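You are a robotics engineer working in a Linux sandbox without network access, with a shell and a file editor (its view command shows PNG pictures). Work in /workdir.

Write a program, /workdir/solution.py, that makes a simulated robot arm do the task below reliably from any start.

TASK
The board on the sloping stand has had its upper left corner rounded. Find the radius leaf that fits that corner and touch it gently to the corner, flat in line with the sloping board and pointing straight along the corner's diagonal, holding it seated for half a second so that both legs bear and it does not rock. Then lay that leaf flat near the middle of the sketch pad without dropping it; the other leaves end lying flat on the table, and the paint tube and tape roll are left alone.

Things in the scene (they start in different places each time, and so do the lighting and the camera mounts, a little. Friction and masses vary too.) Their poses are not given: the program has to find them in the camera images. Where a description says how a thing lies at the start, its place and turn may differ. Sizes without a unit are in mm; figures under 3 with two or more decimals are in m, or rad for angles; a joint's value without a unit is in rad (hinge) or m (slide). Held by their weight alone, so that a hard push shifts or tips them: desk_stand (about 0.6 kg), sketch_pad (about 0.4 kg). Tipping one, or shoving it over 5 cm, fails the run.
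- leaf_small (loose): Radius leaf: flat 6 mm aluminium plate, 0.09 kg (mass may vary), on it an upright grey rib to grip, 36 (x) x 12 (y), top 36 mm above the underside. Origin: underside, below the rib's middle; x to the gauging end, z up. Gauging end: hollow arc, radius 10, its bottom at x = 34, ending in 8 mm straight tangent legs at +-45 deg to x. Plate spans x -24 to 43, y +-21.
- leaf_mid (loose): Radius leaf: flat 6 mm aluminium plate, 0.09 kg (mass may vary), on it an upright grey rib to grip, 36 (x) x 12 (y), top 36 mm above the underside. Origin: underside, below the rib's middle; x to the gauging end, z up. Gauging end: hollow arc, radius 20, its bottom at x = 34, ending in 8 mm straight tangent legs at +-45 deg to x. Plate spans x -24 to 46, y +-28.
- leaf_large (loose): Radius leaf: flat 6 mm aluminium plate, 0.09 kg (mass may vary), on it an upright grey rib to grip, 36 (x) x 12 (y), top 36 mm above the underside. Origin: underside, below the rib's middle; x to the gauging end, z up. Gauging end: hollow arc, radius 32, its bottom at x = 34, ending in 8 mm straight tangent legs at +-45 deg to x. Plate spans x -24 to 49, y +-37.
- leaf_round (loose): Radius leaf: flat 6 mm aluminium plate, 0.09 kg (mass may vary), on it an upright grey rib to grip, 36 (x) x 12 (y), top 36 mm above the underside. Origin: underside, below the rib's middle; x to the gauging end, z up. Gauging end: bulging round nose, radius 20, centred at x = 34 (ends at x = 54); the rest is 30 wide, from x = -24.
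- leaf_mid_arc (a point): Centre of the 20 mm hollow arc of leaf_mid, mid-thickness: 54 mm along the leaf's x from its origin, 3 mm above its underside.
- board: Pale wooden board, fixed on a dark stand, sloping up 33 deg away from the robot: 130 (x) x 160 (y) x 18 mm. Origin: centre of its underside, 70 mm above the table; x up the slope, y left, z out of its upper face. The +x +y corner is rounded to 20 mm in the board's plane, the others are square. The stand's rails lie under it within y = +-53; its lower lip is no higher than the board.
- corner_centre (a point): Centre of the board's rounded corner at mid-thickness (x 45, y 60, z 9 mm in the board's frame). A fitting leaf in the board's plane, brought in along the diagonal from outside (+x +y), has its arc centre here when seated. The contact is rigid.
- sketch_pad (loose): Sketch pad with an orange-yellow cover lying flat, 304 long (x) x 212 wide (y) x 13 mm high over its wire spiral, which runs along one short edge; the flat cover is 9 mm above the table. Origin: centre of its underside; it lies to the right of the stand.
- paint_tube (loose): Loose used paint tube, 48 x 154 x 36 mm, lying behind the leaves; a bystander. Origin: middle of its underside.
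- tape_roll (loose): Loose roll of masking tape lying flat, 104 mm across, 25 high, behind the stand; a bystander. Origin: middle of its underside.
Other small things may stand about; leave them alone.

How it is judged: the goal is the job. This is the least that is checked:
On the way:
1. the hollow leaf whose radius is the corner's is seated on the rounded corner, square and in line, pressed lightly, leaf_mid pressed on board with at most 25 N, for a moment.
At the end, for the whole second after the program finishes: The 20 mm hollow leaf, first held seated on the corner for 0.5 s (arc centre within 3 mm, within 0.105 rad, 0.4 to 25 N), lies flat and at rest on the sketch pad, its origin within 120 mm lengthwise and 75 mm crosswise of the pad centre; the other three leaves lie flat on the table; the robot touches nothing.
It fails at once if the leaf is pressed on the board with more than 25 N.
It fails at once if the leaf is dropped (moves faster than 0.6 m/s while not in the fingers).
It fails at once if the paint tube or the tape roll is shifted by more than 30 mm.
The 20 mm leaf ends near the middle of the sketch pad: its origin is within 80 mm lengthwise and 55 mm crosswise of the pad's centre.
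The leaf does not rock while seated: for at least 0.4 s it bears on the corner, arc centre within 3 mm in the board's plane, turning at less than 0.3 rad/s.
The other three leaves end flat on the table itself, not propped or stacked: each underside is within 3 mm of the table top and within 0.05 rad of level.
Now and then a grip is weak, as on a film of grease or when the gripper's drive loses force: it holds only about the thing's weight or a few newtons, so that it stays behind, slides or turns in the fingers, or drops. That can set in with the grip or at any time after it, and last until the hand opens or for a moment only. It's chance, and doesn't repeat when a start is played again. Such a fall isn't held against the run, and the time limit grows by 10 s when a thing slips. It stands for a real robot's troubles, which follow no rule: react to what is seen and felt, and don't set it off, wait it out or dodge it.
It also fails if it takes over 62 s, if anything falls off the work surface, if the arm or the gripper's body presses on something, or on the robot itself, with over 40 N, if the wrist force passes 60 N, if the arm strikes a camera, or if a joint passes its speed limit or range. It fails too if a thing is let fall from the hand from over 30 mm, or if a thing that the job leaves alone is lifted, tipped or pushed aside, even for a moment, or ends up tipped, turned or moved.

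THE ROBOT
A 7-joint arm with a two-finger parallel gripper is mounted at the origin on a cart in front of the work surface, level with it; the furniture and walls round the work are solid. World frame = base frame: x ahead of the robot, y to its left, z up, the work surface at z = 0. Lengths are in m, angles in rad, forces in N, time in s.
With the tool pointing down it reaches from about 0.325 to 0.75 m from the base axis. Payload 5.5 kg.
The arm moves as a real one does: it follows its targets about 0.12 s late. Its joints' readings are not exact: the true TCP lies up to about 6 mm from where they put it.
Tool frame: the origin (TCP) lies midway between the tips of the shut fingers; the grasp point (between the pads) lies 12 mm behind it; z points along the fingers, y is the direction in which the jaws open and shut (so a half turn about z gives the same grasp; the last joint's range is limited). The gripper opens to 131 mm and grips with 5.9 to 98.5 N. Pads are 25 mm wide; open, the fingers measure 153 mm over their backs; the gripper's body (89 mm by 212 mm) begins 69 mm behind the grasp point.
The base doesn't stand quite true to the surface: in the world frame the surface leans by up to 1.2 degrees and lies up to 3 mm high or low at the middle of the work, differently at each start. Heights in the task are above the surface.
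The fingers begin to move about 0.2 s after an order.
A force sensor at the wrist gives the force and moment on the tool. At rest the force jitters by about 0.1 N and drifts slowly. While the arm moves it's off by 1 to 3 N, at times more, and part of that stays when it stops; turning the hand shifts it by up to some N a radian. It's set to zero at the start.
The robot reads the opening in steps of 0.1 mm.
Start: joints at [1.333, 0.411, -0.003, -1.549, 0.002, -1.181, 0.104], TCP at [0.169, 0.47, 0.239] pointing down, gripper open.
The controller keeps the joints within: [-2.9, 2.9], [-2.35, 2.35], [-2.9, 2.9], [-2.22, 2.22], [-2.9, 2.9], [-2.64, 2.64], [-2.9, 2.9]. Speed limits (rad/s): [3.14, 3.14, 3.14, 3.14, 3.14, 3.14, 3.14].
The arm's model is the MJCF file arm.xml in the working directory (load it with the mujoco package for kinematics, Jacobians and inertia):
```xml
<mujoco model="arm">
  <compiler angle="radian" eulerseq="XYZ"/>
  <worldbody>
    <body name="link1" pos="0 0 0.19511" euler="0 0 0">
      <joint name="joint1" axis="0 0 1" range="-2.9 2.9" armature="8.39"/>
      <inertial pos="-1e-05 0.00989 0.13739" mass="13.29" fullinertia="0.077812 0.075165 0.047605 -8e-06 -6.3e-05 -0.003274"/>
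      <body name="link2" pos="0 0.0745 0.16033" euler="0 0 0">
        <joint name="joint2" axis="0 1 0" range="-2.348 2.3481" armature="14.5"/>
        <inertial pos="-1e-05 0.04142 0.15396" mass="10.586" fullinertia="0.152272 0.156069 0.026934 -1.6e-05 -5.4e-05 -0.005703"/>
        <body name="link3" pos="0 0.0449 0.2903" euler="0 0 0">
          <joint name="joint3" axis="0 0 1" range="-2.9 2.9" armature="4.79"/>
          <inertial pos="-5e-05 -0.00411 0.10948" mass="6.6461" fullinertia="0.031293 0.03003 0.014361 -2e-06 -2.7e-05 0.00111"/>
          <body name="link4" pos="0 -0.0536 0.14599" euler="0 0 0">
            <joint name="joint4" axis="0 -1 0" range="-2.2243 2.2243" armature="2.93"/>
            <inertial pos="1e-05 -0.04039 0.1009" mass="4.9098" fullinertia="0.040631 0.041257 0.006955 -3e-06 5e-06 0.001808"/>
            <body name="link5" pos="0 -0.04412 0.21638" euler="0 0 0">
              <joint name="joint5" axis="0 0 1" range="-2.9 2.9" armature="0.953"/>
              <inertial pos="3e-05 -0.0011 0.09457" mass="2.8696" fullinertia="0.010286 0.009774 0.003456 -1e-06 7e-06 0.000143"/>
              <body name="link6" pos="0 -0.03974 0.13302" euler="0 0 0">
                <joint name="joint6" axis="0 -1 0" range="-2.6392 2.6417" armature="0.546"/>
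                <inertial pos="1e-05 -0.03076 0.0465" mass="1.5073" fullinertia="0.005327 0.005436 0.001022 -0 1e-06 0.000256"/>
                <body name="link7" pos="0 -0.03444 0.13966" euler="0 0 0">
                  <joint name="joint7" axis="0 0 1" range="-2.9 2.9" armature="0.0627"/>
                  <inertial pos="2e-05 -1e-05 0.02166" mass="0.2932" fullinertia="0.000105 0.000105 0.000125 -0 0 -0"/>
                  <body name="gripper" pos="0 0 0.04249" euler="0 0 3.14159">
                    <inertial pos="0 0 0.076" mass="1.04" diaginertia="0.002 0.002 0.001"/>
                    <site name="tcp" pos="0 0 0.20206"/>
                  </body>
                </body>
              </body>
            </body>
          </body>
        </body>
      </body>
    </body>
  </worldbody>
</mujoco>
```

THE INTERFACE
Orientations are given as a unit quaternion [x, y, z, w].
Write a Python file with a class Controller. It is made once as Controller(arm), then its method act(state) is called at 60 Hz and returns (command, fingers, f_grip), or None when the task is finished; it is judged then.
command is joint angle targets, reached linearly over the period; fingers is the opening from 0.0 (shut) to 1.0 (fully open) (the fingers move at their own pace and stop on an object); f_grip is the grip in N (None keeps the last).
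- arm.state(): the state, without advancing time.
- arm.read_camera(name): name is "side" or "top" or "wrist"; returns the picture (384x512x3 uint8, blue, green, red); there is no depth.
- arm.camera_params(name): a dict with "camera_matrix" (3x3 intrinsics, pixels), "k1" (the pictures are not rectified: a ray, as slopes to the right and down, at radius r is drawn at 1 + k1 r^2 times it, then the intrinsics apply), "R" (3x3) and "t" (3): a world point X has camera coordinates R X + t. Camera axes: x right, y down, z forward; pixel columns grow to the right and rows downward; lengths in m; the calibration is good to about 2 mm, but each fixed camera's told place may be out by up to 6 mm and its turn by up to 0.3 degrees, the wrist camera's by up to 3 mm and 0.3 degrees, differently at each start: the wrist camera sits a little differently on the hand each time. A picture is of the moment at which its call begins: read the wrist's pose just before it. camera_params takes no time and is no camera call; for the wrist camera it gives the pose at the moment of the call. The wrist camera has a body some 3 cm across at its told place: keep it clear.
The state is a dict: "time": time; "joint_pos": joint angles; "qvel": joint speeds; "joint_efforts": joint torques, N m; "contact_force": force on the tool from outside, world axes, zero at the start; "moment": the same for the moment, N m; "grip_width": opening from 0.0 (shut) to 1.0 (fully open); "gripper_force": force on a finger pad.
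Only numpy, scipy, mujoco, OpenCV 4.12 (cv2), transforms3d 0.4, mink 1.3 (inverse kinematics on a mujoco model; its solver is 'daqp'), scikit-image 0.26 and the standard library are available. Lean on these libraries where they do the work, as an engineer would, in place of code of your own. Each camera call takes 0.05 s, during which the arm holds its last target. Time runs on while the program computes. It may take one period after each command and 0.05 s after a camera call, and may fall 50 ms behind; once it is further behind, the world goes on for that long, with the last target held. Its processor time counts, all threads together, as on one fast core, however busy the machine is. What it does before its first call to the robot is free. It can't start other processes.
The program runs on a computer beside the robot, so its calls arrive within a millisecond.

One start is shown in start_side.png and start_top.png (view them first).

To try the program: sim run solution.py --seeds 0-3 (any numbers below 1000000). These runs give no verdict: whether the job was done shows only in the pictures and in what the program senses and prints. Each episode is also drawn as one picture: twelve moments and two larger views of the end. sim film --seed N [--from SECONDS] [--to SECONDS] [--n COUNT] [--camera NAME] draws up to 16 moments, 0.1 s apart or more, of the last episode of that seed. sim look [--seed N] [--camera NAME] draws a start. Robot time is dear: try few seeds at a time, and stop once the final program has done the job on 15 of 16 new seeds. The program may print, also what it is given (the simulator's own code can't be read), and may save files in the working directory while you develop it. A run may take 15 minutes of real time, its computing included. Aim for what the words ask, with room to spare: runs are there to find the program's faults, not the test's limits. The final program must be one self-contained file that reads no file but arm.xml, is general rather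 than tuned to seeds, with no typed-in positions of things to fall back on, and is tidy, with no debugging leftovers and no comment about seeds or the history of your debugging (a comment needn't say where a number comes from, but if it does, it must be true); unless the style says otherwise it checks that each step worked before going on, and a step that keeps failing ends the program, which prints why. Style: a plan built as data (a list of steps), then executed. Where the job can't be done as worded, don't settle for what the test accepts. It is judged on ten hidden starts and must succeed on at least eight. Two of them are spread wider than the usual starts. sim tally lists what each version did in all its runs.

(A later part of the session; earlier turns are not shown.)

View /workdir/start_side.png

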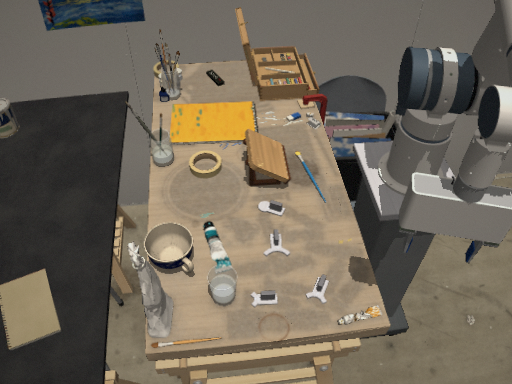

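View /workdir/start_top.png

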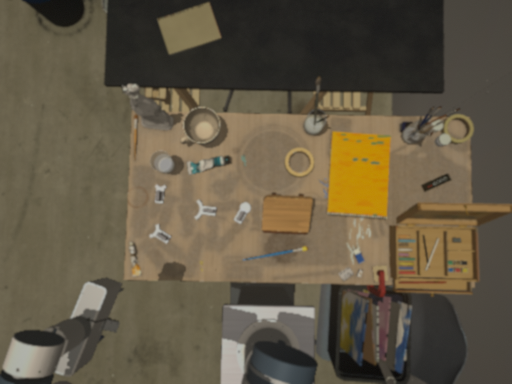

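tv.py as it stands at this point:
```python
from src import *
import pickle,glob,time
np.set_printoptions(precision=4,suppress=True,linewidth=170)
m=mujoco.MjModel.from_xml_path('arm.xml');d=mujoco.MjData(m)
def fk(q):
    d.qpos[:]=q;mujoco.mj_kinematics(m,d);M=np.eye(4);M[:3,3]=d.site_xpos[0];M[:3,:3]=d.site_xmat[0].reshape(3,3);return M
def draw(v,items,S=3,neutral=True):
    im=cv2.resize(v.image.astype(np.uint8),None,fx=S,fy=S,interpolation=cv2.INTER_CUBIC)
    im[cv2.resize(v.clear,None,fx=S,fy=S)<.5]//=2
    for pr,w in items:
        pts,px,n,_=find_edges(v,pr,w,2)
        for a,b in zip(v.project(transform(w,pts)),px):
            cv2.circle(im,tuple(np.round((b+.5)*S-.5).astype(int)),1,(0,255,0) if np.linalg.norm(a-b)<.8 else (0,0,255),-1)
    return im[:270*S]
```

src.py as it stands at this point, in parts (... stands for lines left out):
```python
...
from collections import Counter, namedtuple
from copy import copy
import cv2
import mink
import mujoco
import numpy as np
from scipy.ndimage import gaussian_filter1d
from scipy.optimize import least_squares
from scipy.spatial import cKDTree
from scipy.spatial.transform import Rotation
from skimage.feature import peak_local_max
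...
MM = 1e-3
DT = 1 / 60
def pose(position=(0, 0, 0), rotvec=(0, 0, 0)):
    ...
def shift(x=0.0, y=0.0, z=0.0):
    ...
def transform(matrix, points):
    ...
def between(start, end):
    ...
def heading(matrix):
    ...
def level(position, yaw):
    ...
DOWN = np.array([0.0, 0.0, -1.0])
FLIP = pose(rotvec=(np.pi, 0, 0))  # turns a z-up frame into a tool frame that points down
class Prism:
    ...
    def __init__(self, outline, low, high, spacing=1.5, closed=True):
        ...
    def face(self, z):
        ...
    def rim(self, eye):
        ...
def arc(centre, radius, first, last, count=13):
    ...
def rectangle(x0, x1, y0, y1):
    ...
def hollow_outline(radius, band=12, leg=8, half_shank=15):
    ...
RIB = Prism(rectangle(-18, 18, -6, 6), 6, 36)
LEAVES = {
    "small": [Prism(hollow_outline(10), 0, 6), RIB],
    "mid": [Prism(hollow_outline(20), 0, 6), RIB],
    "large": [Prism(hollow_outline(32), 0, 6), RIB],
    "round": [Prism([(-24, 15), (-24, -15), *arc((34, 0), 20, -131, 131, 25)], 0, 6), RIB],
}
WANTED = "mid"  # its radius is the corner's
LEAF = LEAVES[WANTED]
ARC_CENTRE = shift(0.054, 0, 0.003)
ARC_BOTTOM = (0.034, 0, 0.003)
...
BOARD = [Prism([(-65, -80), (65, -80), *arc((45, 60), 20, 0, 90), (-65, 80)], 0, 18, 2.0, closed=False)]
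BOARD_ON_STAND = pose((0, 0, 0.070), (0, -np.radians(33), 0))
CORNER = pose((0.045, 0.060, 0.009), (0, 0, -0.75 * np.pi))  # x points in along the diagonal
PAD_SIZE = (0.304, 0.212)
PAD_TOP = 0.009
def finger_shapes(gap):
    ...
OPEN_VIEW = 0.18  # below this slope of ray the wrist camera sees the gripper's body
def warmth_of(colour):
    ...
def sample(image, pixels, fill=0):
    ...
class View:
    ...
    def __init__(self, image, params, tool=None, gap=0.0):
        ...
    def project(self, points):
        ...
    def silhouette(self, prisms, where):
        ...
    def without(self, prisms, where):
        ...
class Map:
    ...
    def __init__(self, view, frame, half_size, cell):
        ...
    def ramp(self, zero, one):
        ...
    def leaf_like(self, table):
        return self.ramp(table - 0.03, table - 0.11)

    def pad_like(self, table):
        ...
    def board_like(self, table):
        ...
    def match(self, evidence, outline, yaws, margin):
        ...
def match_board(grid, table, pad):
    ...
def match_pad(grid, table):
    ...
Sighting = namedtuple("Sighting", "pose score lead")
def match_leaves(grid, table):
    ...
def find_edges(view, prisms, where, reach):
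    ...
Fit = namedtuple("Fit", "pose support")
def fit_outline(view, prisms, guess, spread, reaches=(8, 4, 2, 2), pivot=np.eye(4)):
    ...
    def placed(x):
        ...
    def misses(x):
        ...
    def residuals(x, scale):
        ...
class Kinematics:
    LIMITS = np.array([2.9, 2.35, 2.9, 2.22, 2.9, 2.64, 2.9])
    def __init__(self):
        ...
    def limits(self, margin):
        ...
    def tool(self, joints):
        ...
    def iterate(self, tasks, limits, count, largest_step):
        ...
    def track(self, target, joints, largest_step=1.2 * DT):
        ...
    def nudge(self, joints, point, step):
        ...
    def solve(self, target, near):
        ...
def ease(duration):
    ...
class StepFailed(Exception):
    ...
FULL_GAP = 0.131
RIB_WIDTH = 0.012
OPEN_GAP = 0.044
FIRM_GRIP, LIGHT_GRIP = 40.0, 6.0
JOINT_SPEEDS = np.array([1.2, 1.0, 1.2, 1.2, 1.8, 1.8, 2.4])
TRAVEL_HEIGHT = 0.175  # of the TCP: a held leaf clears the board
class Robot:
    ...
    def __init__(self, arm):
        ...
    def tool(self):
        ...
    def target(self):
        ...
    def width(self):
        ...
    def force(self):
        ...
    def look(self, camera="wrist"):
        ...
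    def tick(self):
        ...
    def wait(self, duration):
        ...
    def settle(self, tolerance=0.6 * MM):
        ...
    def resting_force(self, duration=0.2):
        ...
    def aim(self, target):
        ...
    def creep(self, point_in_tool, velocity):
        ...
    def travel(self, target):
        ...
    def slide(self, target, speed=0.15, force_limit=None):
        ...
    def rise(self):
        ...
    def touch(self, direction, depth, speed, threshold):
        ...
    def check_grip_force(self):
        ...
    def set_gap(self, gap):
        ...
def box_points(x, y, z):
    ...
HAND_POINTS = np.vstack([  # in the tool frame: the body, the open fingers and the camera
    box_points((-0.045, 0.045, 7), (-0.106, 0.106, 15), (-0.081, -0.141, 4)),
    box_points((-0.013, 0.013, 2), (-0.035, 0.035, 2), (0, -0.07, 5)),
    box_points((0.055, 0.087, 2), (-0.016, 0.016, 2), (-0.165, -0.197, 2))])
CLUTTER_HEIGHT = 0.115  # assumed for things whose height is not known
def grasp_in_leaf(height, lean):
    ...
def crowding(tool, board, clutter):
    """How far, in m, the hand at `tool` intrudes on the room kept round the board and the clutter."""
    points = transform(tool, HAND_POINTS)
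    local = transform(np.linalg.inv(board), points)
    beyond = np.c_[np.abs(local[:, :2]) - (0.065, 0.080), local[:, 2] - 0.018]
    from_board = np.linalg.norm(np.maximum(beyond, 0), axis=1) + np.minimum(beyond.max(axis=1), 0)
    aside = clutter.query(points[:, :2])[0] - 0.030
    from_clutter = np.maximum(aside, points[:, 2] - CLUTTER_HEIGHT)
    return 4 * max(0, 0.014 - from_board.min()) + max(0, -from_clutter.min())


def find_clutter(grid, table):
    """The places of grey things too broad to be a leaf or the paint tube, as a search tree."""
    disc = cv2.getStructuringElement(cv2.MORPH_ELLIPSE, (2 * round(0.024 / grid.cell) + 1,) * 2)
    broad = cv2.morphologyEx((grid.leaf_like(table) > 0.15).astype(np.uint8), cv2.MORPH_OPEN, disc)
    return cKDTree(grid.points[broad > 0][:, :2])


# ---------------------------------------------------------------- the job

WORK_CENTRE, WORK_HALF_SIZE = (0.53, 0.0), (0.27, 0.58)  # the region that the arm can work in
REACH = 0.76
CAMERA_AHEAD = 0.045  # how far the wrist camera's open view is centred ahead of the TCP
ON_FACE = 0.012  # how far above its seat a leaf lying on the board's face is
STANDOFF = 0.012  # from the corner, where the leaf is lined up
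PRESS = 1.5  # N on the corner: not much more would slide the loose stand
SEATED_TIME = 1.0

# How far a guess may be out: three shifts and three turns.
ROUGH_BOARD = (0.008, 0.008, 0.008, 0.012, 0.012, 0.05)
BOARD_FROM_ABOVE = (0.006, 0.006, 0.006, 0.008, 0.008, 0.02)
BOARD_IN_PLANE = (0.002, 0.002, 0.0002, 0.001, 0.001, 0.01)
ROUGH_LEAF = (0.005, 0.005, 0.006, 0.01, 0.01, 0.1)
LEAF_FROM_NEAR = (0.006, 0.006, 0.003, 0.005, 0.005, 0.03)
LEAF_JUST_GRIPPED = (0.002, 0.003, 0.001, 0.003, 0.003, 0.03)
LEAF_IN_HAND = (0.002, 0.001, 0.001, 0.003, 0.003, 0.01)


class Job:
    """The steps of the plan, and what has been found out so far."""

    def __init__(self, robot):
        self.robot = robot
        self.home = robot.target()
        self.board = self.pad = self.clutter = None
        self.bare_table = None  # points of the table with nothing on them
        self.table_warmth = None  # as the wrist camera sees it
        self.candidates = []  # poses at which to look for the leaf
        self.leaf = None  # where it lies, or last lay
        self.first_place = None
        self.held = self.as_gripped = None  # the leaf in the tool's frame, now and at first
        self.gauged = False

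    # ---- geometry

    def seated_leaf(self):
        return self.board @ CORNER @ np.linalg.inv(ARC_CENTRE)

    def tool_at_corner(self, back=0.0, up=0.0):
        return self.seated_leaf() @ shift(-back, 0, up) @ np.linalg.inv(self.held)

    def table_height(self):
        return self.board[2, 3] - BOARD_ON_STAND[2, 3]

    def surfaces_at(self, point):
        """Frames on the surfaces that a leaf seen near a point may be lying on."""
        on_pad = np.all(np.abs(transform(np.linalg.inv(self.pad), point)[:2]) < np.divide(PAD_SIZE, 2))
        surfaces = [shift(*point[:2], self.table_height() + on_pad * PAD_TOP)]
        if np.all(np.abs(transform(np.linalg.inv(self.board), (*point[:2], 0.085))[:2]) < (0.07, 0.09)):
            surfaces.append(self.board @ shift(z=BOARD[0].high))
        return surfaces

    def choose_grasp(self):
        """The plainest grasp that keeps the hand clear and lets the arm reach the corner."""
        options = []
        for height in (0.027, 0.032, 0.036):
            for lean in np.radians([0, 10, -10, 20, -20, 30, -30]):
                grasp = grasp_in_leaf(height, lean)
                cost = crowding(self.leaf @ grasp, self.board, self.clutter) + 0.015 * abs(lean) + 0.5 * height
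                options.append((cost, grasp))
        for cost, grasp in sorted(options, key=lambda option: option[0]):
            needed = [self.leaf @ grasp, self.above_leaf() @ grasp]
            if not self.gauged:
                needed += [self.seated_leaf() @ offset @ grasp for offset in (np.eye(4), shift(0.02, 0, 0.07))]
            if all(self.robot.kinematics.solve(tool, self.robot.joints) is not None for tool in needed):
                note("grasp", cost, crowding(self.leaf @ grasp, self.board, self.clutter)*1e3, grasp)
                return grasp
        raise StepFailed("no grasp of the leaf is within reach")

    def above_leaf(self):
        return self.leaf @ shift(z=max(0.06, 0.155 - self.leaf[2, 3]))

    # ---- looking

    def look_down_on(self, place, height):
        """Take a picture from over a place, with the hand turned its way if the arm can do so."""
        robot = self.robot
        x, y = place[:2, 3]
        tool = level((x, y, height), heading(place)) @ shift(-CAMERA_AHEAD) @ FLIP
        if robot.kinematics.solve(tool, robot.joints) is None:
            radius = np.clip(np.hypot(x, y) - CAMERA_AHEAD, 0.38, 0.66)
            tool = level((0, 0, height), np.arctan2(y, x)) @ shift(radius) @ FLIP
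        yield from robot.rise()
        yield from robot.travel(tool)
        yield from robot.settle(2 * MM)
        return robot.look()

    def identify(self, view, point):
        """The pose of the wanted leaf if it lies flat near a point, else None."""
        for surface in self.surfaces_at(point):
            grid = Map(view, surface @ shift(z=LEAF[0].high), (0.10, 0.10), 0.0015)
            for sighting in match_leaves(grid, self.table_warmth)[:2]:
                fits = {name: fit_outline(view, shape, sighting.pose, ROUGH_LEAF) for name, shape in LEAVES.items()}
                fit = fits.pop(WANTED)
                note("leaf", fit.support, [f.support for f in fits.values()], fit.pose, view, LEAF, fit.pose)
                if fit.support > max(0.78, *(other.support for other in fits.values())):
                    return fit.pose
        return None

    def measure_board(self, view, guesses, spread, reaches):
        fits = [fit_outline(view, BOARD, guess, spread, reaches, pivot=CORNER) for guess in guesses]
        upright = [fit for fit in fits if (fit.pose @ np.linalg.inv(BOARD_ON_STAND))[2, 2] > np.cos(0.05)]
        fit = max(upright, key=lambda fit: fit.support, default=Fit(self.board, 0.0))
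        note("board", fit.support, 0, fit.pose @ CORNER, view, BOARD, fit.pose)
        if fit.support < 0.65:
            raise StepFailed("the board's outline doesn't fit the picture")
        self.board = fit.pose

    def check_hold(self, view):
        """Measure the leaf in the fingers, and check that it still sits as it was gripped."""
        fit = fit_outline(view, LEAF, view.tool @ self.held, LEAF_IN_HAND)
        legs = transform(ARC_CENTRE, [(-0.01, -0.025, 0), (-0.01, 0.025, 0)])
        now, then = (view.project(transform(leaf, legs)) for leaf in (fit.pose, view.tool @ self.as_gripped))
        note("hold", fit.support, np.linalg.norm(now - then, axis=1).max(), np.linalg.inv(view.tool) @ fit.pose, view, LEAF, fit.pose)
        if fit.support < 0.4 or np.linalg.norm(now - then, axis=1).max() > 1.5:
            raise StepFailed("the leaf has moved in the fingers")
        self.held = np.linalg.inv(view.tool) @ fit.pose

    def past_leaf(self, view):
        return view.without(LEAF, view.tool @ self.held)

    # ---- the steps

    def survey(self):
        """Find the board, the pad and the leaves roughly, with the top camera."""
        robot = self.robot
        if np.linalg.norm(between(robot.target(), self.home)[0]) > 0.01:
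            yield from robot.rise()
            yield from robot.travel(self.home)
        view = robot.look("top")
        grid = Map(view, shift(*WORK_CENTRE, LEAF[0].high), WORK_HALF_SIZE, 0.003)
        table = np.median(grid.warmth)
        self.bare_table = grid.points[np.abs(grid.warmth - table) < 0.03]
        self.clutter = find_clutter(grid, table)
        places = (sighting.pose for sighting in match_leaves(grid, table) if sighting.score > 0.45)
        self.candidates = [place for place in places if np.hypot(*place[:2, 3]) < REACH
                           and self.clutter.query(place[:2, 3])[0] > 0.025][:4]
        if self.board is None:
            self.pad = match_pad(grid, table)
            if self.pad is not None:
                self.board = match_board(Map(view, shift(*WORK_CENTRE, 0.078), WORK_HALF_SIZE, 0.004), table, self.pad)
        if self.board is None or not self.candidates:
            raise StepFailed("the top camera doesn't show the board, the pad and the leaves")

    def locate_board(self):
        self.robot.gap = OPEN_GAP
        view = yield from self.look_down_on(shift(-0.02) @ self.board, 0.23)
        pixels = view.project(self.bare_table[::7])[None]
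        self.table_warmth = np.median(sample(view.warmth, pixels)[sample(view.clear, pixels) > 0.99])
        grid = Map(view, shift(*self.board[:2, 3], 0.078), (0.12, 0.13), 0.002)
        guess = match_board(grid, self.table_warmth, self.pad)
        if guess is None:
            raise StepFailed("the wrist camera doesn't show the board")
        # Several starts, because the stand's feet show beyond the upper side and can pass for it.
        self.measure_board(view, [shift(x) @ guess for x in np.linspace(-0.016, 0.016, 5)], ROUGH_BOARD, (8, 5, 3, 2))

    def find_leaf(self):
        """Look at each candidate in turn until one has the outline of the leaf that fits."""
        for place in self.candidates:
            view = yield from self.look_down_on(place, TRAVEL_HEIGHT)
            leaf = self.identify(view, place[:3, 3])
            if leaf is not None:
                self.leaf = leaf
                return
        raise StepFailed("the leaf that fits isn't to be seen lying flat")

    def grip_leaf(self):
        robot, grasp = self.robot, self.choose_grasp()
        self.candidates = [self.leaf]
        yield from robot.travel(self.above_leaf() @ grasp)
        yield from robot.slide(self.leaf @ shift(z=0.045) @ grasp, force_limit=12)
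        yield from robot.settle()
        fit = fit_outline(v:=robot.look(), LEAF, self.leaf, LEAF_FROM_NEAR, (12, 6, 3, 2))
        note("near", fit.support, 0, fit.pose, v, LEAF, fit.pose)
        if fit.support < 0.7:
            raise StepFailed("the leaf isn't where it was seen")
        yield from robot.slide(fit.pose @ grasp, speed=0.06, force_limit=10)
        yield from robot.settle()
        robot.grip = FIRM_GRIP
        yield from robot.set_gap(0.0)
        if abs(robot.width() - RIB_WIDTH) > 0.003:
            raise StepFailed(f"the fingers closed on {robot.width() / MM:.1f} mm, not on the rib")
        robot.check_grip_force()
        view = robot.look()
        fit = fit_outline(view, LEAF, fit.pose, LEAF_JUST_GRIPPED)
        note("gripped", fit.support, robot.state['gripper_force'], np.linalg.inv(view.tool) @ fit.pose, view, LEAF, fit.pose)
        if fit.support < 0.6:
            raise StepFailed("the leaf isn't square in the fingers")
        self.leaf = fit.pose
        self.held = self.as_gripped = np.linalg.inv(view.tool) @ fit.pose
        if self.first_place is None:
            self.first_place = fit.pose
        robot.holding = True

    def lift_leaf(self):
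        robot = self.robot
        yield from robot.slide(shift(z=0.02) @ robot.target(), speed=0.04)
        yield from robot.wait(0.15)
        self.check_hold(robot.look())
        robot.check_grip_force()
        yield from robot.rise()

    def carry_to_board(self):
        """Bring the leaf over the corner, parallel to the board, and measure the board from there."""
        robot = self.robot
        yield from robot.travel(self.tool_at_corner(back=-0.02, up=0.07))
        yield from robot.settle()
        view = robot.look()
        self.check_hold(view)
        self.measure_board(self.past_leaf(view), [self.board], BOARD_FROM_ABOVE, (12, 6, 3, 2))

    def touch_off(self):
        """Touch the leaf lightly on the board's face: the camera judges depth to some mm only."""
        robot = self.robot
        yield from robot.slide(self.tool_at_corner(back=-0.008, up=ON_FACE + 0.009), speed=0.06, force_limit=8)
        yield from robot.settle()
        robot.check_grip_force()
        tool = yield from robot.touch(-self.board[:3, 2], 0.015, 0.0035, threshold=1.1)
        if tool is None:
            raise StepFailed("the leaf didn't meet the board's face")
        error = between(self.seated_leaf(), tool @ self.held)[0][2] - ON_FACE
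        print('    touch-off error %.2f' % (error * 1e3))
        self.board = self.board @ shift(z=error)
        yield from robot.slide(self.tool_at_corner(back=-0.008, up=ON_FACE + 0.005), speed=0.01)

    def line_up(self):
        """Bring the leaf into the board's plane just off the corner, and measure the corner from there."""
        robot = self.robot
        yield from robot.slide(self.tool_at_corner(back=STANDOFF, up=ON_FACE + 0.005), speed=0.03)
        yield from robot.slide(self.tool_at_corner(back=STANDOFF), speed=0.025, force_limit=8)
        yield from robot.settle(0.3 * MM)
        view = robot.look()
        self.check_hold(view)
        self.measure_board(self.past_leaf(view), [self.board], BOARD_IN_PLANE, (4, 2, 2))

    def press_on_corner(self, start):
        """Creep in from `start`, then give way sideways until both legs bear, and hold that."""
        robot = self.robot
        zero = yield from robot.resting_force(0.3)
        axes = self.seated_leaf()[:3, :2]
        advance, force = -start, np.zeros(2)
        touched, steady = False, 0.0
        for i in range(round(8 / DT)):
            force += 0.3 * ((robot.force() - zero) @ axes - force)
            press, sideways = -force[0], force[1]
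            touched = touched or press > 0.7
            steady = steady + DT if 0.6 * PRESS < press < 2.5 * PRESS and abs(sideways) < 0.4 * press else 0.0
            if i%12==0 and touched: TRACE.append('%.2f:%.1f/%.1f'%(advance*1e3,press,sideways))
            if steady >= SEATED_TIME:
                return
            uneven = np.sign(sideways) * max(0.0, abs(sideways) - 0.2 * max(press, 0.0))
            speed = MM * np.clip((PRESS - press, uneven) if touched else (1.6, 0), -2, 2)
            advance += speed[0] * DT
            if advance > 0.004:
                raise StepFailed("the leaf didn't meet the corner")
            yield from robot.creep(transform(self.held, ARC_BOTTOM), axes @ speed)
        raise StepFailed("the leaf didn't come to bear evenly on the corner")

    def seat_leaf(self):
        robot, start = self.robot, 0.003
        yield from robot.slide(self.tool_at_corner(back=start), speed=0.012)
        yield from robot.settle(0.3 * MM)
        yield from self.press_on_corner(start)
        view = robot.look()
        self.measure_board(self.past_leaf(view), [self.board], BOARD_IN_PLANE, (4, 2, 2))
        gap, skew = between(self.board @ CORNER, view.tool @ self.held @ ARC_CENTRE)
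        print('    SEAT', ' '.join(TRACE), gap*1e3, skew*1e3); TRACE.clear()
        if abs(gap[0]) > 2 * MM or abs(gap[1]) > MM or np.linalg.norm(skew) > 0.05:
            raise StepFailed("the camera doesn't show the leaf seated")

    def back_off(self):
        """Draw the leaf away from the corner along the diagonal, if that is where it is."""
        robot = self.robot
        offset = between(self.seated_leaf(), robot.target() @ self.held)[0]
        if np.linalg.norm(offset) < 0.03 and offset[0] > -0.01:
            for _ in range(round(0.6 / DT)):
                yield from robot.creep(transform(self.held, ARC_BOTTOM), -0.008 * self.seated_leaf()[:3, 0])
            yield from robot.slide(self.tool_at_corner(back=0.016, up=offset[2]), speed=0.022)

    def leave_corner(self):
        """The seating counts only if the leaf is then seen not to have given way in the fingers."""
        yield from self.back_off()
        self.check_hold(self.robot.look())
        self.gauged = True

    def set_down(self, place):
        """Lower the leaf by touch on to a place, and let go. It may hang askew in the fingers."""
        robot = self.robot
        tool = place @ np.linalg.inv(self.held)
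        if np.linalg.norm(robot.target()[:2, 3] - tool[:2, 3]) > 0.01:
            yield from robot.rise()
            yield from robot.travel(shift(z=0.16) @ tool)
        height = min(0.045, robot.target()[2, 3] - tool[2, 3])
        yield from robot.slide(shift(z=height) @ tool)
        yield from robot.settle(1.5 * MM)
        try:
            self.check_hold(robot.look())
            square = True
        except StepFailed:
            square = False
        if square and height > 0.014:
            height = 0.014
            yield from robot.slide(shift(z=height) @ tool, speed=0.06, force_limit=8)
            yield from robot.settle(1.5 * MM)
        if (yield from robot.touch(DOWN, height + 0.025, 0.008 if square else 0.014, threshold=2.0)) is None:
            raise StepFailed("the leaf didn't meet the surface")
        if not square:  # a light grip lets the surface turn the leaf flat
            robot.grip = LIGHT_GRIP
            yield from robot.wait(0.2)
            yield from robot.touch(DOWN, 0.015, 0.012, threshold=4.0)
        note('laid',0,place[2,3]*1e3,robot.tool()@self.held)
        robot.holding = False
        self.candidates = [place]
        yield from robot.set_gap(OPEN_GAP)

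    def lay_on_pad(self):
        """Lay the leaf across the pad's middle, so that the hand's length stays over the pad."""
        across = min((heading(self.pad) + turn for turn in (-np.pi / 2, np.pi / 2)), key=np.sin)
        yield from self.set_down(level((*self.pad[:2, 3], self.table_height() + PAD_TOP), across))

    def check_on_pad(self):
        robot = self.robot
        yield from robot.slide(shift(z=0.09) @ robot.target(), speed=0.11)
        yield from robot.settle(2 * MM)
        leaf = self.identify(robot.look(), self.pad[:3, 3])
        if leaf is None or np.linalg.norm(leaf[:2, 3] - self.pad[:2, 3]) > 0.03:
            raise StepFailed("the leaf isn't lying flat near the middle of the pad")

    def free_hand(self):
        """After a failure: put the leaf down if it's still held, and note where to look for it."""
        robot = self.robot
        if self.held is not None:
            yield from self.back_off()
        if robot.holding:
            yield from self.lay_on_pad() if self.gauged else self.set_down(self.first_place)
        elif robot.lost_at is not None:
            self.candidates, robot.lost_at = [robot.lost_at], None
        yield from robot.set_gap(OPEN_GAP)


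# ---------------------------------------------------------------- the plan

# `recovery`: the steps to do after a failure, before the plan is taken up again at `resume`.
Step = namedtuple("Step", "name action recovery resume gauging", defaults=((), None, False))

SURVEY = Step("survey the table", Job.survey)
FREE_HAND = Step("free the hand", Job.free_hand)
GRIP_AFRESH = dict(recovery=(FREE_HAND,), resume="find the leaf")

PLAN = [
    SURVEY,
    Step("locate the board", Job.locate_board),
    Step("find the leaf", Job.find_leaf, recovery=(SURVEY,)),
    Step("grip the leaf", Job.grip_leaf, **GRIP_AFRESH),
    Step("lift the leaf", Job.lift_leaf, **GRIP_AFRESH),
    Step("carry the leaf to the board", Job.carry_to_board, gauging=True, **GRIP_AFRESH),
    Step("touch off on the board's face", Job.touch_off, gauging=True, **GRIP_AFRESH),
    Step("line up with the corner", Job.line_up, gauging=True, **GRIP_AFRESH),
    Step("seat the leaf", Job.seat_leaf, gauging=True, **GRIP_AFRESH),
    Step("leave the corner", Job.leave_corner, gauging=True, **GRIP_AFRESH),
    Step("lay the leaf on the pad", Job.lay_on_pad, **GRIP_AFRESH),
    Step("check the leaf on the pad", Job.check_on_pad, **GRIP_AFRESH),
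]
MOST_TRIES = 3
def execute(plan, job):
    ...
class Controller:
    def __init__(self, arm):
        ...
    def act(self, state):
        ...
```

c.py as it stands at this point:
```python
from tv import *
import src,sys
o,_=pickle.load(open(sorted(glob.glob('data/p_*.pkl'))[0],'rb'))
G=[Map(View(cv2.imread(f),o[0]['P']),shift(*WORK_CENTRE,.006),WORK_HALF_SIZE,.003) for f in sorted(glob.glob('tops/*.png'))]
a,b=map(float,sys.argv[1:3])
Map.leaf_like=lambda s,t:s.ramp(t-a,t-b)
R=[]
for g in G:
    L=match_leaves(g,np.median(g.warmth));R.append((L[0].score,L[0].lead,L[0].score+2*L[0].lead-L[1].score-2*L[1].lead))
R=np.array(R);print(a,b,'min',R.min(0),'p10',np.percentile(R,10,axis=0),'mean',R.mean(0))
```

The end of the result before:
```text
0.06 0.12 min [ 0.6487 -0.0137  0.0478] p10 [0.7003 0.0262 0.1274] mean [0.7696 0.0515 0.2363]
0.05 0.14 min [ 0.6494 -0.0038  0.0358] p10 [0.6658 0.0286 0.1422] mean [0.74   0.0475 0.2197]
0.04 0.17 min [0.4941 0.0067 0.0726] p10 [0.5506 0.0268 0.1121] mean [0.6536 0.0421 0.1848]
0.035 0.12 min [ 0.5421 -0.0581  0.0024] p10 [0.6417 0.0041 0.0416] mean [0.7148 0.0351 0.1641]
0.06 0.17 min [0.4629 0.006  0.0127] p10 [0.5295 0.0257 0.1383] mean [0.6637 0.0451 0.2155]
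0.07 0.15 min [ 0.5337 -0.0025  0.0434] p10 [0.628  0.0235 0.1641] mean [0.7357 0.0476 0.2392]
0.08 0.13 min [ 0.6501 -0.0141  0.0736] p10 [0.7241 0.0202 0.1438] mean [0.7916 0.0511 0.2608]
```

```bash
cd /workdir; sed -i 's/self.ramp(table - 0.03, table - 0.11)/self.ramp(table - 0.06, table - 0.135)/; s/(grid.leaf_like(table) > 0.15).astype/(grid.warmth < table - 0.045).astype/' src.py
(cat src.py devtail.py after.py drop.py; echo "WHEN=(9,0.2);STOP=60") > dev.py; sim run dev.py --seeds 10-11; (cat src.py devtail.py after.py drop.py; echo "WHEN=(7,0.3);STOP=60") > dev.py; sim run dev.py --seeds 12
```

```text
seed 10: ran (36.09 s, 0.68 s of it while the program computed)
  peaks (forces smoothed over 0.04 s; joint_speed as a share of its limit): {'wrist_N': 42.07, 'joint_speed': 0.76}
  printed:
        grasp 0.013 0.0 [ 3. -0. 15.] [180.   0.   0.]
        touch-off error -0.22
    18.6 s: 'seat the leaf' failed: the leaf has left the fingers
        grasp 0.120 106.06 [ 3. -0. 15.] [180.   0.   0.]
        near 0.686 0 [705.42 103.98  -1.32] [  -0.09    0.05 -144.43]
    24.6 s: 'grip the leaf' failed: the leaf isn't where it was seen
        grasp 0.123 109.11 [ 3. -0. 15.] [180.   0.   0.]
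        near 0.724 0 [705.26 103.83  -0.55] [  -0.05   -0.48 -144.43]
    29.6 s: 'grip the leaf' failed: met something on the way
        grasp 0.123 109.48 [ 3. -0. 15.] [180.   0.   0.]
        near 0.712 0 [705.18 103.7   -0.1 ] [  -0.07   -0.3  -144.69]
    34.8 s: 'grip the leaf' failed: met something on the way
    Stopping: 'grip the leaf' has failed 3 times.
    data/r_1799219352930155941.pkl 0.0 0.0 2.2 3.7 7.0 8.7 11.7 16.2 17.8 18.6 20.3 22.6 24.6 25.1 26.9 29.6 30.0 32.1 minforce 39.92830574512482
seed 11: ran (31.09 s, 0.56 s of it while the program computed)
  peaks (forces smoothed over 0.04 s; joint_speed as a share of its limit): {'wrist_N': 3.12, 'joint_speed': 0.76}
  printed:
        grasp 0.026 10.33 [ 0.92 -0.   15.18] [180.  10.   0.]
        touch-off error 1.35
    19.0 s: 'seat the leaf' failed: the leaf has left the fingers
        leaf 0.849 [0.7  0.61 0.61] [580.98  87.2   -2.67] [  -0.02   -0.43 -127.54]
        grasp 0.098 72.5 [ 9.   -0.   25.61] [180. -30.   0.]
        board 0.160 0 [525.56  61.14  97.59] [  26.     21.59 -138.64]
    29.7 s: 'carry the leaf to the board' failed: the board's outline doesn't fit the picture
    29.7 s: 'free the hand' failed: can't reach [0.48 0.38 0.18]
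    29.7 s: 'free the hand' failed: can't reach [0.48 0.38 0.18]
    29.7 s: 'free the hand' failed: can't reach [0.48 0.38 0.18]
    Stopping: 'free the hand' has failed 3 times.
    data/r_1799219338755064018.pkl 0.0 0.0 2.1 4.3 8.2 9.9 12.0 16.4 18.2 19.0 20.7 22.7 26.6 28.2 29.7 29.7 29.7 minforce 39.92847919464111
seed 10 drawn, picture: /workdir/pics/film_28_10.png
seed 11 drawn, picture: /workdir/pics/film_28_11.png
2 run
seed 12: ran (45.48 s, 1.93 s of it while the program computed)
  peaks (forces smoothed over 0.04 s; joint_speed as a share of its limit): {'wrist_N': 2.22, 'joint_speed': 0.77}
  printed:
        grasp 0.013 0.0 [ 3. -0. 15.] [180.   0.   0.]
    14.4 s: 'touch off on the board's face' failed: the leaf has left the fingers
        leaf 0.589 [0.94 0.48 0.62] [462.71 167.31  11.  ] [  0.01   0.54 -90.19]
        leaf 0.789 [0.55 0.99 0.44] [558.4  208.1    4.29] [  -0.09   -0.14 -168.45]
    18.4 s: 'find the leaf' failed: the leaf that fits isn't to be seen lying flat
        leaf 0.596 [0.95 0.52 0.57] [461.57 169.15  11.16] [ -0.    -0.23 -90.35]
        leaf 0.306 [0.16 0.88 0.14] [553.6  207.37   3.17] [   0.13   -0.03 -164.29]
        leaf 0.464 [0.45 0.35 0.42] [648.27 181.76   8.93] [ 0.02 -0.59 86.53]
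        leaf 0.285 [0.37 0.28 0.33] [575.21 215.17   4.13] [  -0.     -0.01 -171.79]
        leaf 0.329 [0.39 0.27 0.38] [ 332.37 -312.3    -5.81] [ 0.    0.   26.03]
        leaf 0.202 [0.3  0.18 0.38] [334.56 176.    12.99] [   0.     -0.06 -154.41]
    31.1 s: 'find the leaf' failed: the leaf that fits isn't to be seen lying flat
        leaf 0.584 [0.95 0.52 0.57] [461.62 169.01  11.9 ] [  0.01  -0.23 -90.44]
        leaf 0.226 [0.17 0.72 0.16] [549.78 205.41   9.45] [   0.16   -0.11 -161.34]
        leaf 0.470 [0.46 0.36 0.42] [648.26 181.76   8.86] [ 0.02 -0.59 86.47]
        leaf 0.287 [0.37 0.27 0.34] [574.93 215.15   3.63] [  -0.02   -0.01 -171.82]
        leaf 0.331 [0.39 0.27 0.37] [ 332.38 -312.28   -5.51] [ 0.    0.01 26.11]
        leaf 0.199 [0.26 0.2  0.41] [334.35 176.14  12.38] [  -0.     -0.1  -154.66]
    44.0 s: 'find the leaf' failed: the leaf that fits isn't to be seen lying flat
    Stopping: 'find the leaf' has failed 3 times.
    data/r_1799219524902623613.pkl 0.0 0.0 1.9 4.2 7.7 9.4 13.5 14.4 16.6 18.4 20.7 31.1 33.5 minforce 39.96127545833588
seed 12 drawn, picture: /workdir/pics/film_29_12.png
1 run
```

View /workdir/pics/film_28_10.png

View /workdir/pics/film_28_11.png

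View /workdir/pics/film_29_12.png

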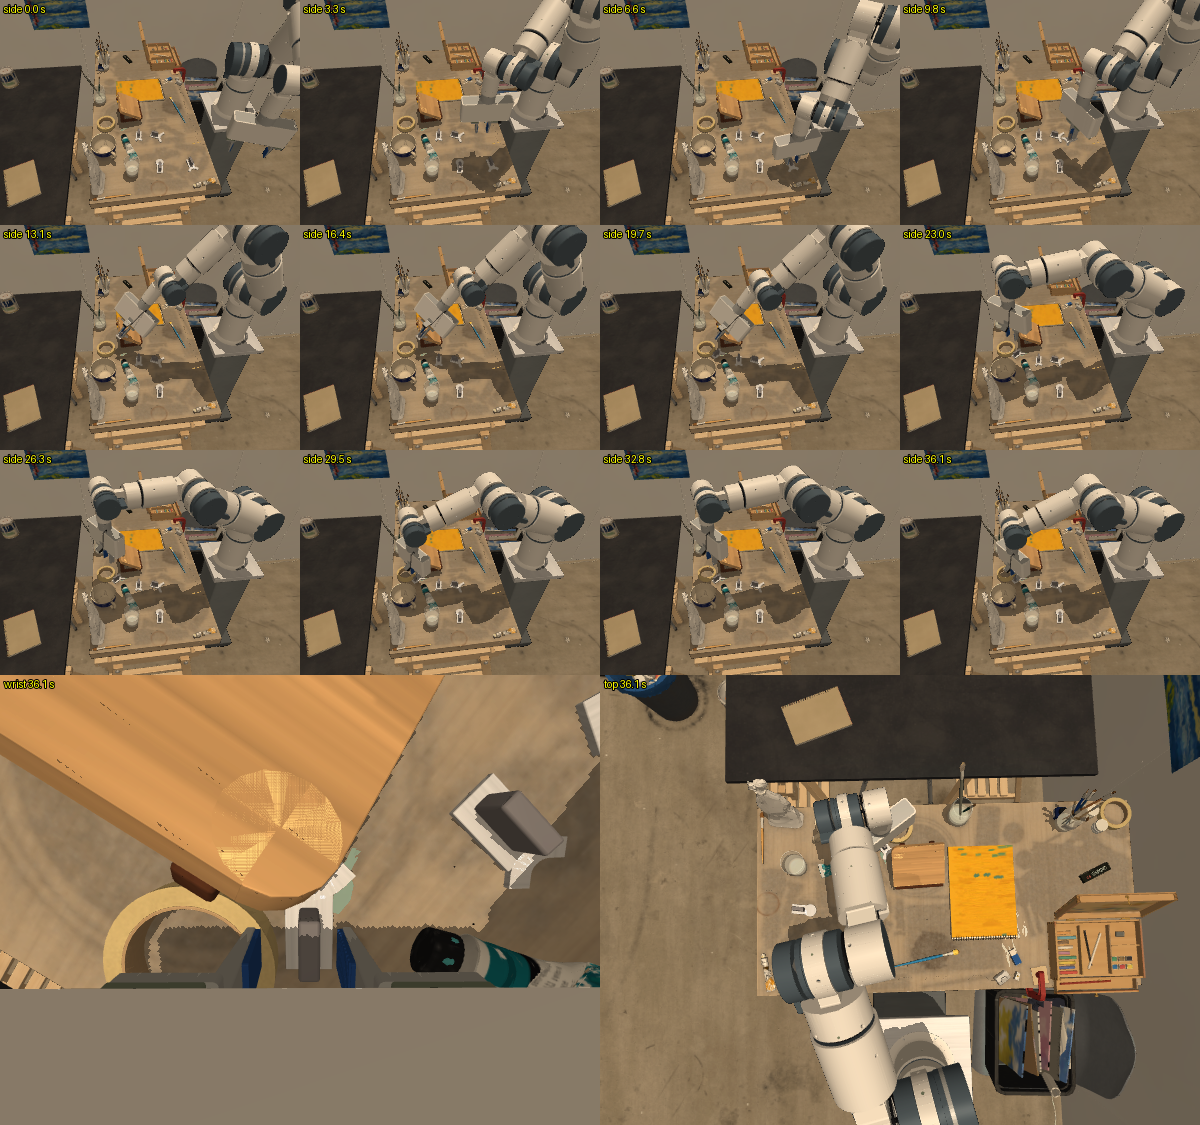

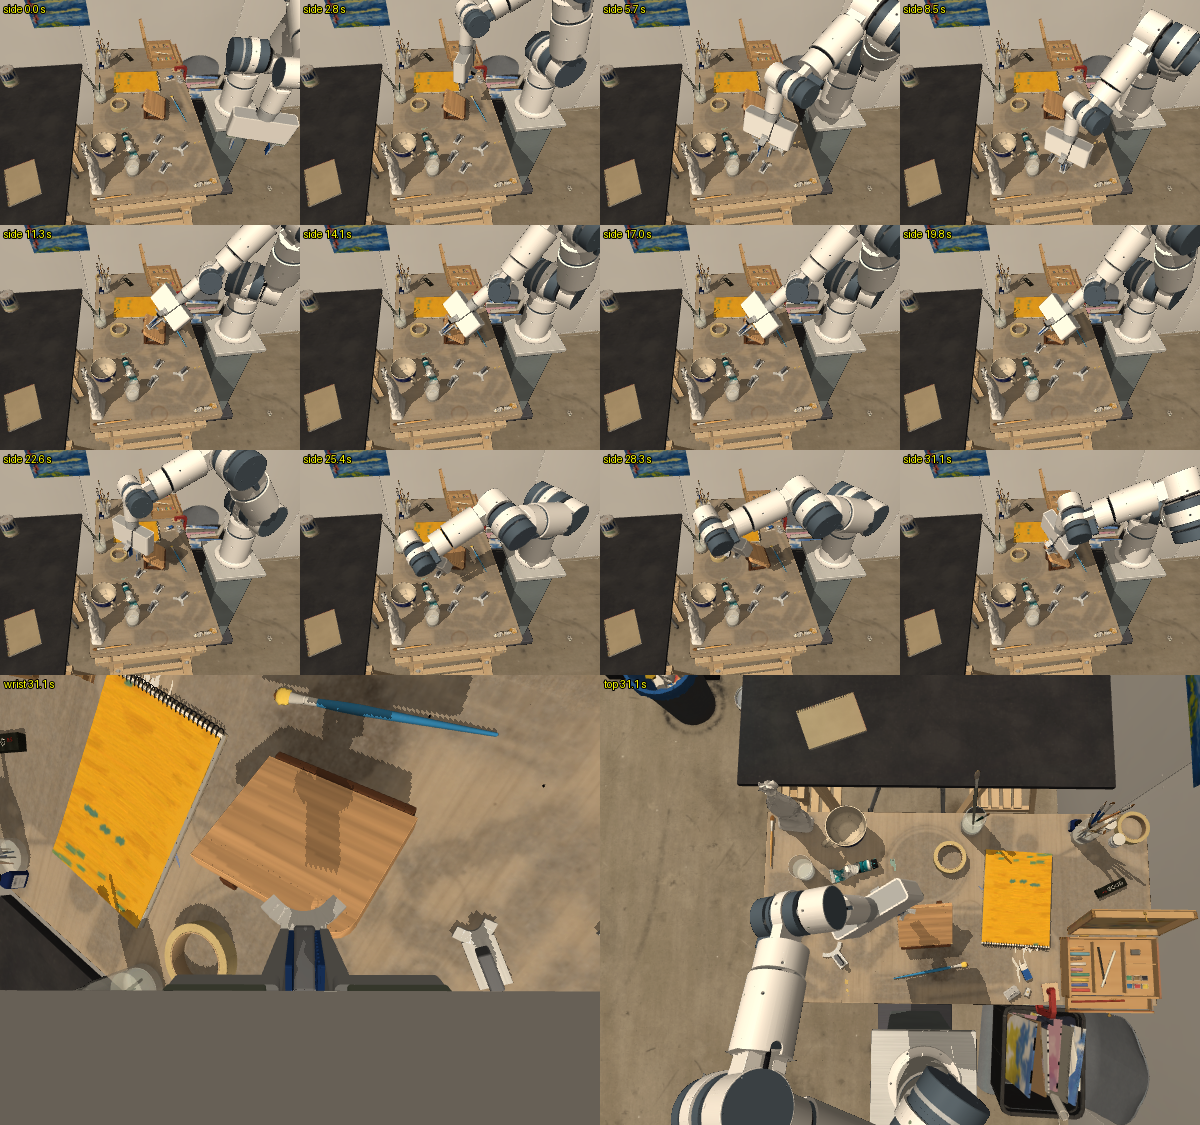

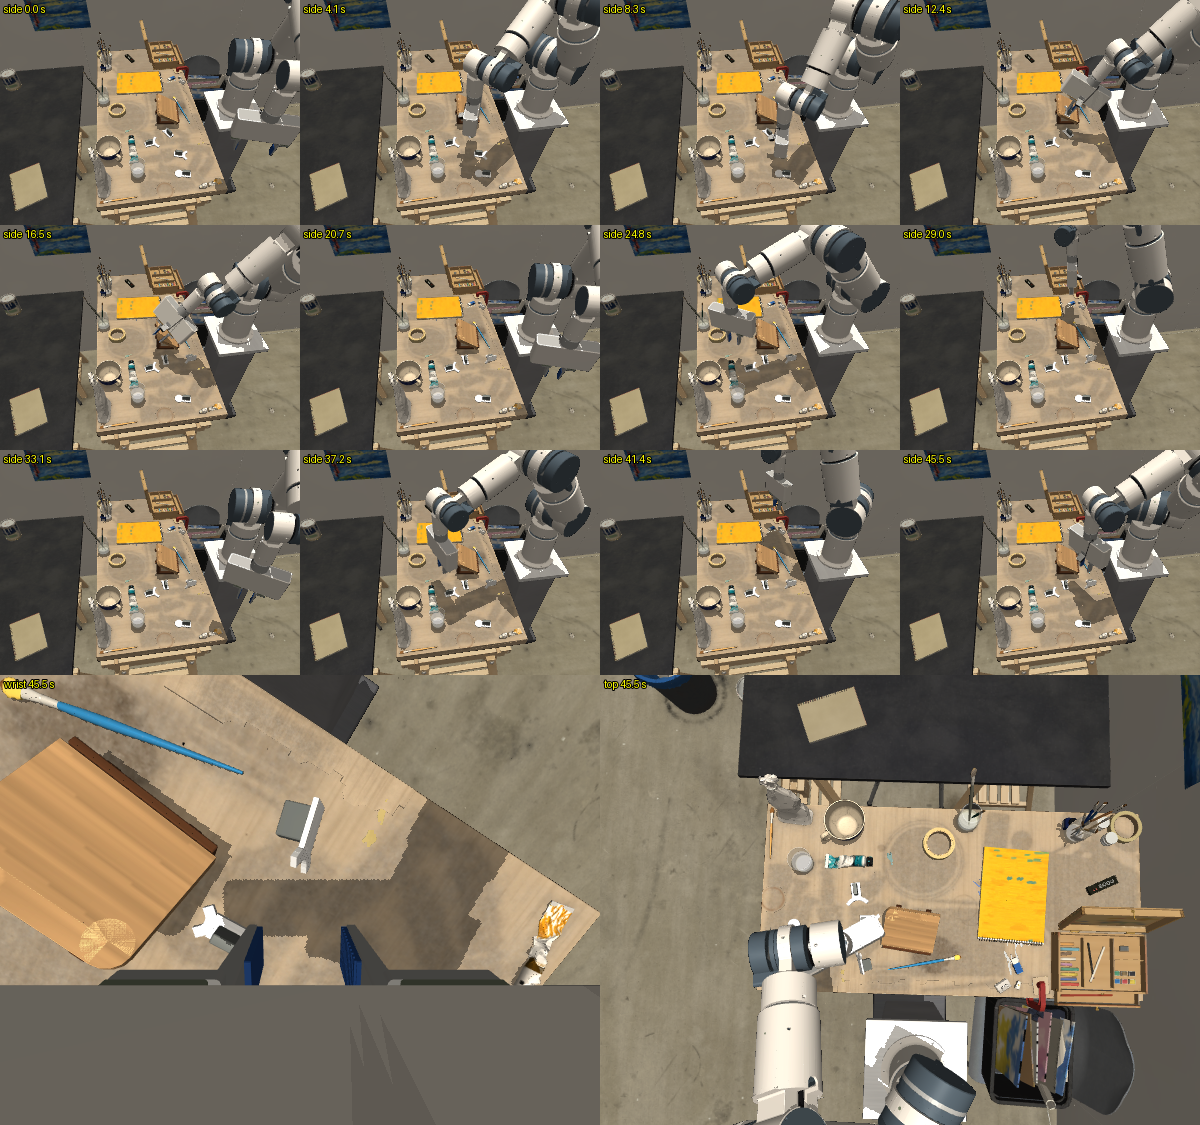

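```bash
cd /workdir; python - <<'E'
s=open('src.py').read()
def rep(a,b):
    global s
    assert s.count(a)==1,(s.count(a),a); s=s.replace(a,b)
rep('''    """How far, in m, the hand at `tool` intrudes on the room kept round the board and the clutter."""''','''    """How far the hand at `tool` intrudes on the room kept round the board and the clutter.

    It is infinite if the hand would touch the board or its stand.
    """''')
rep("    aside = clutter","    if from_board.min() < 0.003:\n        return np.inf\n    aside = clutter")
a=s.index("    def choose_grasp");b=s.index("    def above_leaf")
s=s[:a]+'''    def reachable(self, *tools):
        return all(self.robot.kinematics.solve(tool, self.robot.joints) is not None for tool in tools)

    def choose_grasp(self):
        """The plainest grasp that keeps the hand clear and lets the arm reach the corner."""
        options = []
        for height in (0.027, 0.032, 0.036):
            for lean in np.radians([0, 10, -10, 20, -20, 30, -30, 37]):
                grasp = grasp_in_leaf(height, lean)
                cost = crowding(self.leaf @ grasp, self.board, self.clutter) + 0.015 * abs(lean) + 0.5 * height
                options.append((cost, grasp))
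        for cost, grasp in sorted(options, key=lambda option: option[0]):
            needed = [self.leaf, self.above_leaf()]
            if not self.gauged:
                needed += [self.seated_leaf(), self.seated_leaf() @ shift(0.02, 0, 0.07)]
            if np.isfinite(cost) and self.reachable(*(leaf @ grasp for leaf in needed)):
                note("grasp", cost, crowding(self.leaf @ grasp, self.board, self.clutter)*1e3, grasp)
                return grasp
        raise StepFailed("the hand can't get at the leaf's rib where it lies")

    def choose_place_on_pad(self):
        """The leaf's pose on the pad's middle, if possible across it, so that the hand stays over it."""
        turns = [heading(self.pad) + quarter * np.pi / 2 for quarter in range(4)]
        for yaw in sorted(turns, key=lambda yaw: (-round(abs(np.sin(yaw))), np.sin(yaw) + np.cos(yaw))):
            place = level((*self.pad[:2, 3], self.table_height() + PAD_TOP), yaw)
            tool = place @ np.linalg.inv(self.held)
            if crowding(tool, self.board, self.clutter) < 0.02 and self.reachable(tool, shift(z=0.16) @ tool):
                return place
        raise StepFailed("the hand can't get to the middle of the pad")

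'''+s[b:]
a=s.index('        """Lay the leaf across');b=s.index("    def check_on_pad")
s=s[:a]+"        yield from self.set_down(self.choose_place_on_pad())\n\n"+s[b:]
rep("        self.first_place = None\n","")
rep("        if self.first_place is None:\n            self.first_place = fit.pose\n","")
rep("self.set_down(self.first_place)","self.set_down(self.leaf)")
rep("if robot.kinematics.solve(tool, robot.joints) is None:","if not self.reachable(tool):")
rep("Job.carry_to_board, gauging=True, **GRIP_AFRESH)","Job.carry_to_board, (FREE_HAND,), \"locate the board\", gauging=True)")
open('src.py','w').write(s)
E
cat > stat.py_ <<'E'
from tv import *
import src,sys
src.note=lambda *a:None
np.set_printoptions(precision=2)
o,_=pickle.load(open(sorted(glob.glob('data/p_*.pkl'))[0],'rb'))
class A:
    def state(s): return dict(joint_pos=[1.333,0.411,-0.003,-1.549,0.002,-1.181,0.104],grip_width=.1,contact_force=np.zeros(3),time=0)
k=int(sys.argv[1]);rng=np.random.default_rng(k);C=Counter()
for f in sorted(glob.glob('tops/*.png'))[k::4]:
    v=View(cv2.imread(f),o[0]['P']);g=Map(v,shift(*WORK_CENTRE,.006),WORK_HALF_SIZE,.003);t=np.median(g.warmth)
    r=Robot(A());j=Job(r);j.pad=match_pad(g,t);j.board=match_board(Map(v,shift(*WORK_CENTRE,.078),WORK_HALF_SIZE,.004),t,j.pad);j.clutter=find_clutter(g,t)
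    L=match_leaves(g,t)
    for i,l in enumerate([l for l in L if l.score>.6 and 0<l.pose[1,3]<.5 and .3<l.pose[0,3]<.62][:4]):
        j.leaf=l.pose;r.joints=np.array(A().state()['joint_pos']);rec=[]
        try:
            gr=j.choose_grasp();lean=round(np.degrees(np.arcsin(gr[0,2])));C[lean]+=1;j.held=np.linalg.inv(gr)
            cr=crowding(j.leaf@gr,j.board,j.clutter)
            if cr>.008: print(f,i,'crowd %.0f'%(cr*1e3),lean)
            def run(gen):
                for _ in gen: rec.append(r.joints.copy())
            run(r.travel(j.above_leaf()@gr));run(r.slide(j.leaf@gr));run(r.rise());n0=len(rec)
            run(r.travel(j.tool_at_corner(-.02,.07)));n1=len(rec);run(r.slide(j.tool_at_corner(-.008,.012),.06));run(r.slide(j.tool_at_corner(.012,.017),.03));run(r.slide(j.tool_at_corner(.012),.025));run(r.slide(j.tool_at_corner(0),.012));run(r.slide(j.tool_at_corner(.016),.02));run(r.rise());n2=len(rec)
            tool=j.choose_place_on_pad()@gr;run(r.travel(shift(z=.16)@tool));n3=len(rec);run(r.slide(tool))
            Q=np.array(rec);sp=np.abs(np.diff(Q,axis=0)).max()*60
            T=[fk(q) for q in np.vstack([Q[n0:n1:4],Q[n2:n3:4]])];low=min(transform(t@j.held,LEAF[0].face(0))[:,2].min() for t in T);hl=min(transform(t,HAND_POINTS)[:,2].min() for t in T);tilt=max(np.degrees(np.arccos((t@j.held)[2,2])) for t in T);rad=max(np.hypot(*t[:2,3]) for t in T)
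            if sp>2.6 or low<.135 or tilt>45 or rad>.76: print(f,i,lean,'speed %.1f leaflow %.3f handlow %.3f tilt %.0f rad %.2f'%(sp,low,hl,tilt,rad))
        except StepFailed as e: print(f,i,e,l.pose[:2,3],j.board[:2,3]);C['fail']+=1
print(C)
E
for k in 0 1 2 3; do python stat.py_ $k > o$k.txt 2>&1 & done; wait; cat o?.txt; rm o?.txt
```

```text
/workdir/stat.py_:25: RuntimeWarning: invalid value encountered in arccos
  T=[fk(q) for q in np.vstack([Q[n0:n1:4],Q[n2:n3:4]])];low=min(transform(t@j.held,LEAF[0].face(0))[:,2].min() for t in T);hl=min(transform(t,HAND_POINTS)[:,2].min() for t in T);tilt=max(np.degrees(np.arccos((t@j.held)[2,2])) for t in T);rad=max(np.hypot(*t[:2,3]) for t in T)
tops/120.png 1 crowd 10 0
tops/120.png 1 0 speed 2.4 leaflow 0.131 handlow 0.157 tilt 33 rad 0.61
tops/120.png 3 30 speed 2.4 leaflow 0.133 handlow 0.159 tilt 51 rad 0.62
tops/128.png 1 -10 speed 2.4 leaflow 0.130 handlow 0.155 tilt 33 rad 0.68
tops/132.png 0 -30 speed 1.8 leaflow 0.135 handlow 0.144 tilt 44 rad 0.75
tops/136.png 2 crowd 10 0
tops/136.png 2 0 speed 2.4 leaflow 0.131 handlow 0.157 tilt 33 rad 0.67
tops/x5.png 1 crowd 10 0
tops/x5.png 1 0 speed 2.4 leaflow 0.131 handlow 0.157 tilt 33 rad 0.63
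Counter({0: 36, -10: 3, 10: 2, 37: 1, 30: 1, -30: 1})
/workdir/stat.py_:25: RuntimeWarning: invalid value encountered in arccos
  T=[fk(q) for q in np.vstack([Q[n0:n1:4],Q[n2:n3:4]])];low=min(transform(t@j.held,LEAF[0].face(0))[:,2].min() for t in T);hl=min(transform(t,HAND_POINTS)[:,2].min() for t in T);tilt=max(np.degrees(np.arccos((t@j.held)[2,2])) for t in T);rad=max(np.hypot(*t[:2,3]) for t in T)
tops/101.png 1 10 speed 2.4 leaflow 0.135 handlow 0.158 tilt 33 rad 0.60
tops/x8.png 1 -20 speed 1.8 leaflow 0.129 handlow 0.153 tilt 37 rad 0.65
Counter({0: 33, 10: 2, 20: 1, -20: 1})
tops/106.png 2 the hand can't get at the leaf's rib where it lies [0.49 0.17] [0.48 0.02]
tops/110.png 1 crowd 10 0
tops/110.png 1 0 speed 2.4 leaflow 0.131 handlow 0.157 tilt 33 rad 0.62
tops/114.png 1 the hand can't get at the leaf's rib where it lies [0.6  0.06] [ 0.5  -0.08]
tops/114.png 2 -20 speed 2.4 leaflow 0.129 handlow 0.151 tilt 34 rad 0.66
tops/122.png 3 -30 speed 1.8 leaflow 0.135 handlow 0.144 tilt 36 rad 0.69
tops/134.png 1 -30 speed 1.3 leaflow 0.127 handlow 0.144 tilt 34 rad 0.60
tops/x9.png 0 37 speed 2.4 leaflow 0.132 handlow 0.159 tilt 33 rad 0.65
Counter({0: 34, 'fail': 2, -30: 2, -20: 1, -10: 1, 20: 1, 37: 1})
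/workdir/stat.py_:25: RuntimeWarning: invalid value encountered in arccos
  T=[fk(q) for q in np.vstack([Q[n0:n1:4],Q[n2:n3:4]])];low=min(transform(t@j.held,LEAF[0].face(0))[:,2].min() for t in T);hl=min(transform(t,HAND_POINTS)[:,2].min() for t in T);tilt=max(np.degrees(np.arccos((t@j.held)[2,2])) for t in T);rad=max(np.hypot(*t[:2,3]) for t in T)
tops/103.png 3 crowd 10 0
tops/103.png 3 0 speed 2.4 leaflow 0.131 handlow 0.157 tilt 33 rad 0.63
tops/107.png 1 crowd 10 0
tops/107.png 1 0 speed 2.4 leaflow 0.131 handlow 0.157 tilt 33 rad 0.58
tops/107.png 2 0 speed 1.8 leaflow 0.134 handlow 0.157 tilt 33 rad 0.58
tops/111.png 2 0 speed 2.4 leaflow 0.134 handlow 0.156 tilt 33 rad 0.67
tops/123.png 1 the hand can't get at the leaf's rib where it lies [0.6 0.1] [0.48 0.04]
tops/123.png 3 0 speed 2.4 leaflow 0.134 handlow 0.156 tilt 33 rad 0.60
Counter({0: 34, -20: 1, 'fail': 1, 10: 1, 20: 1})
```

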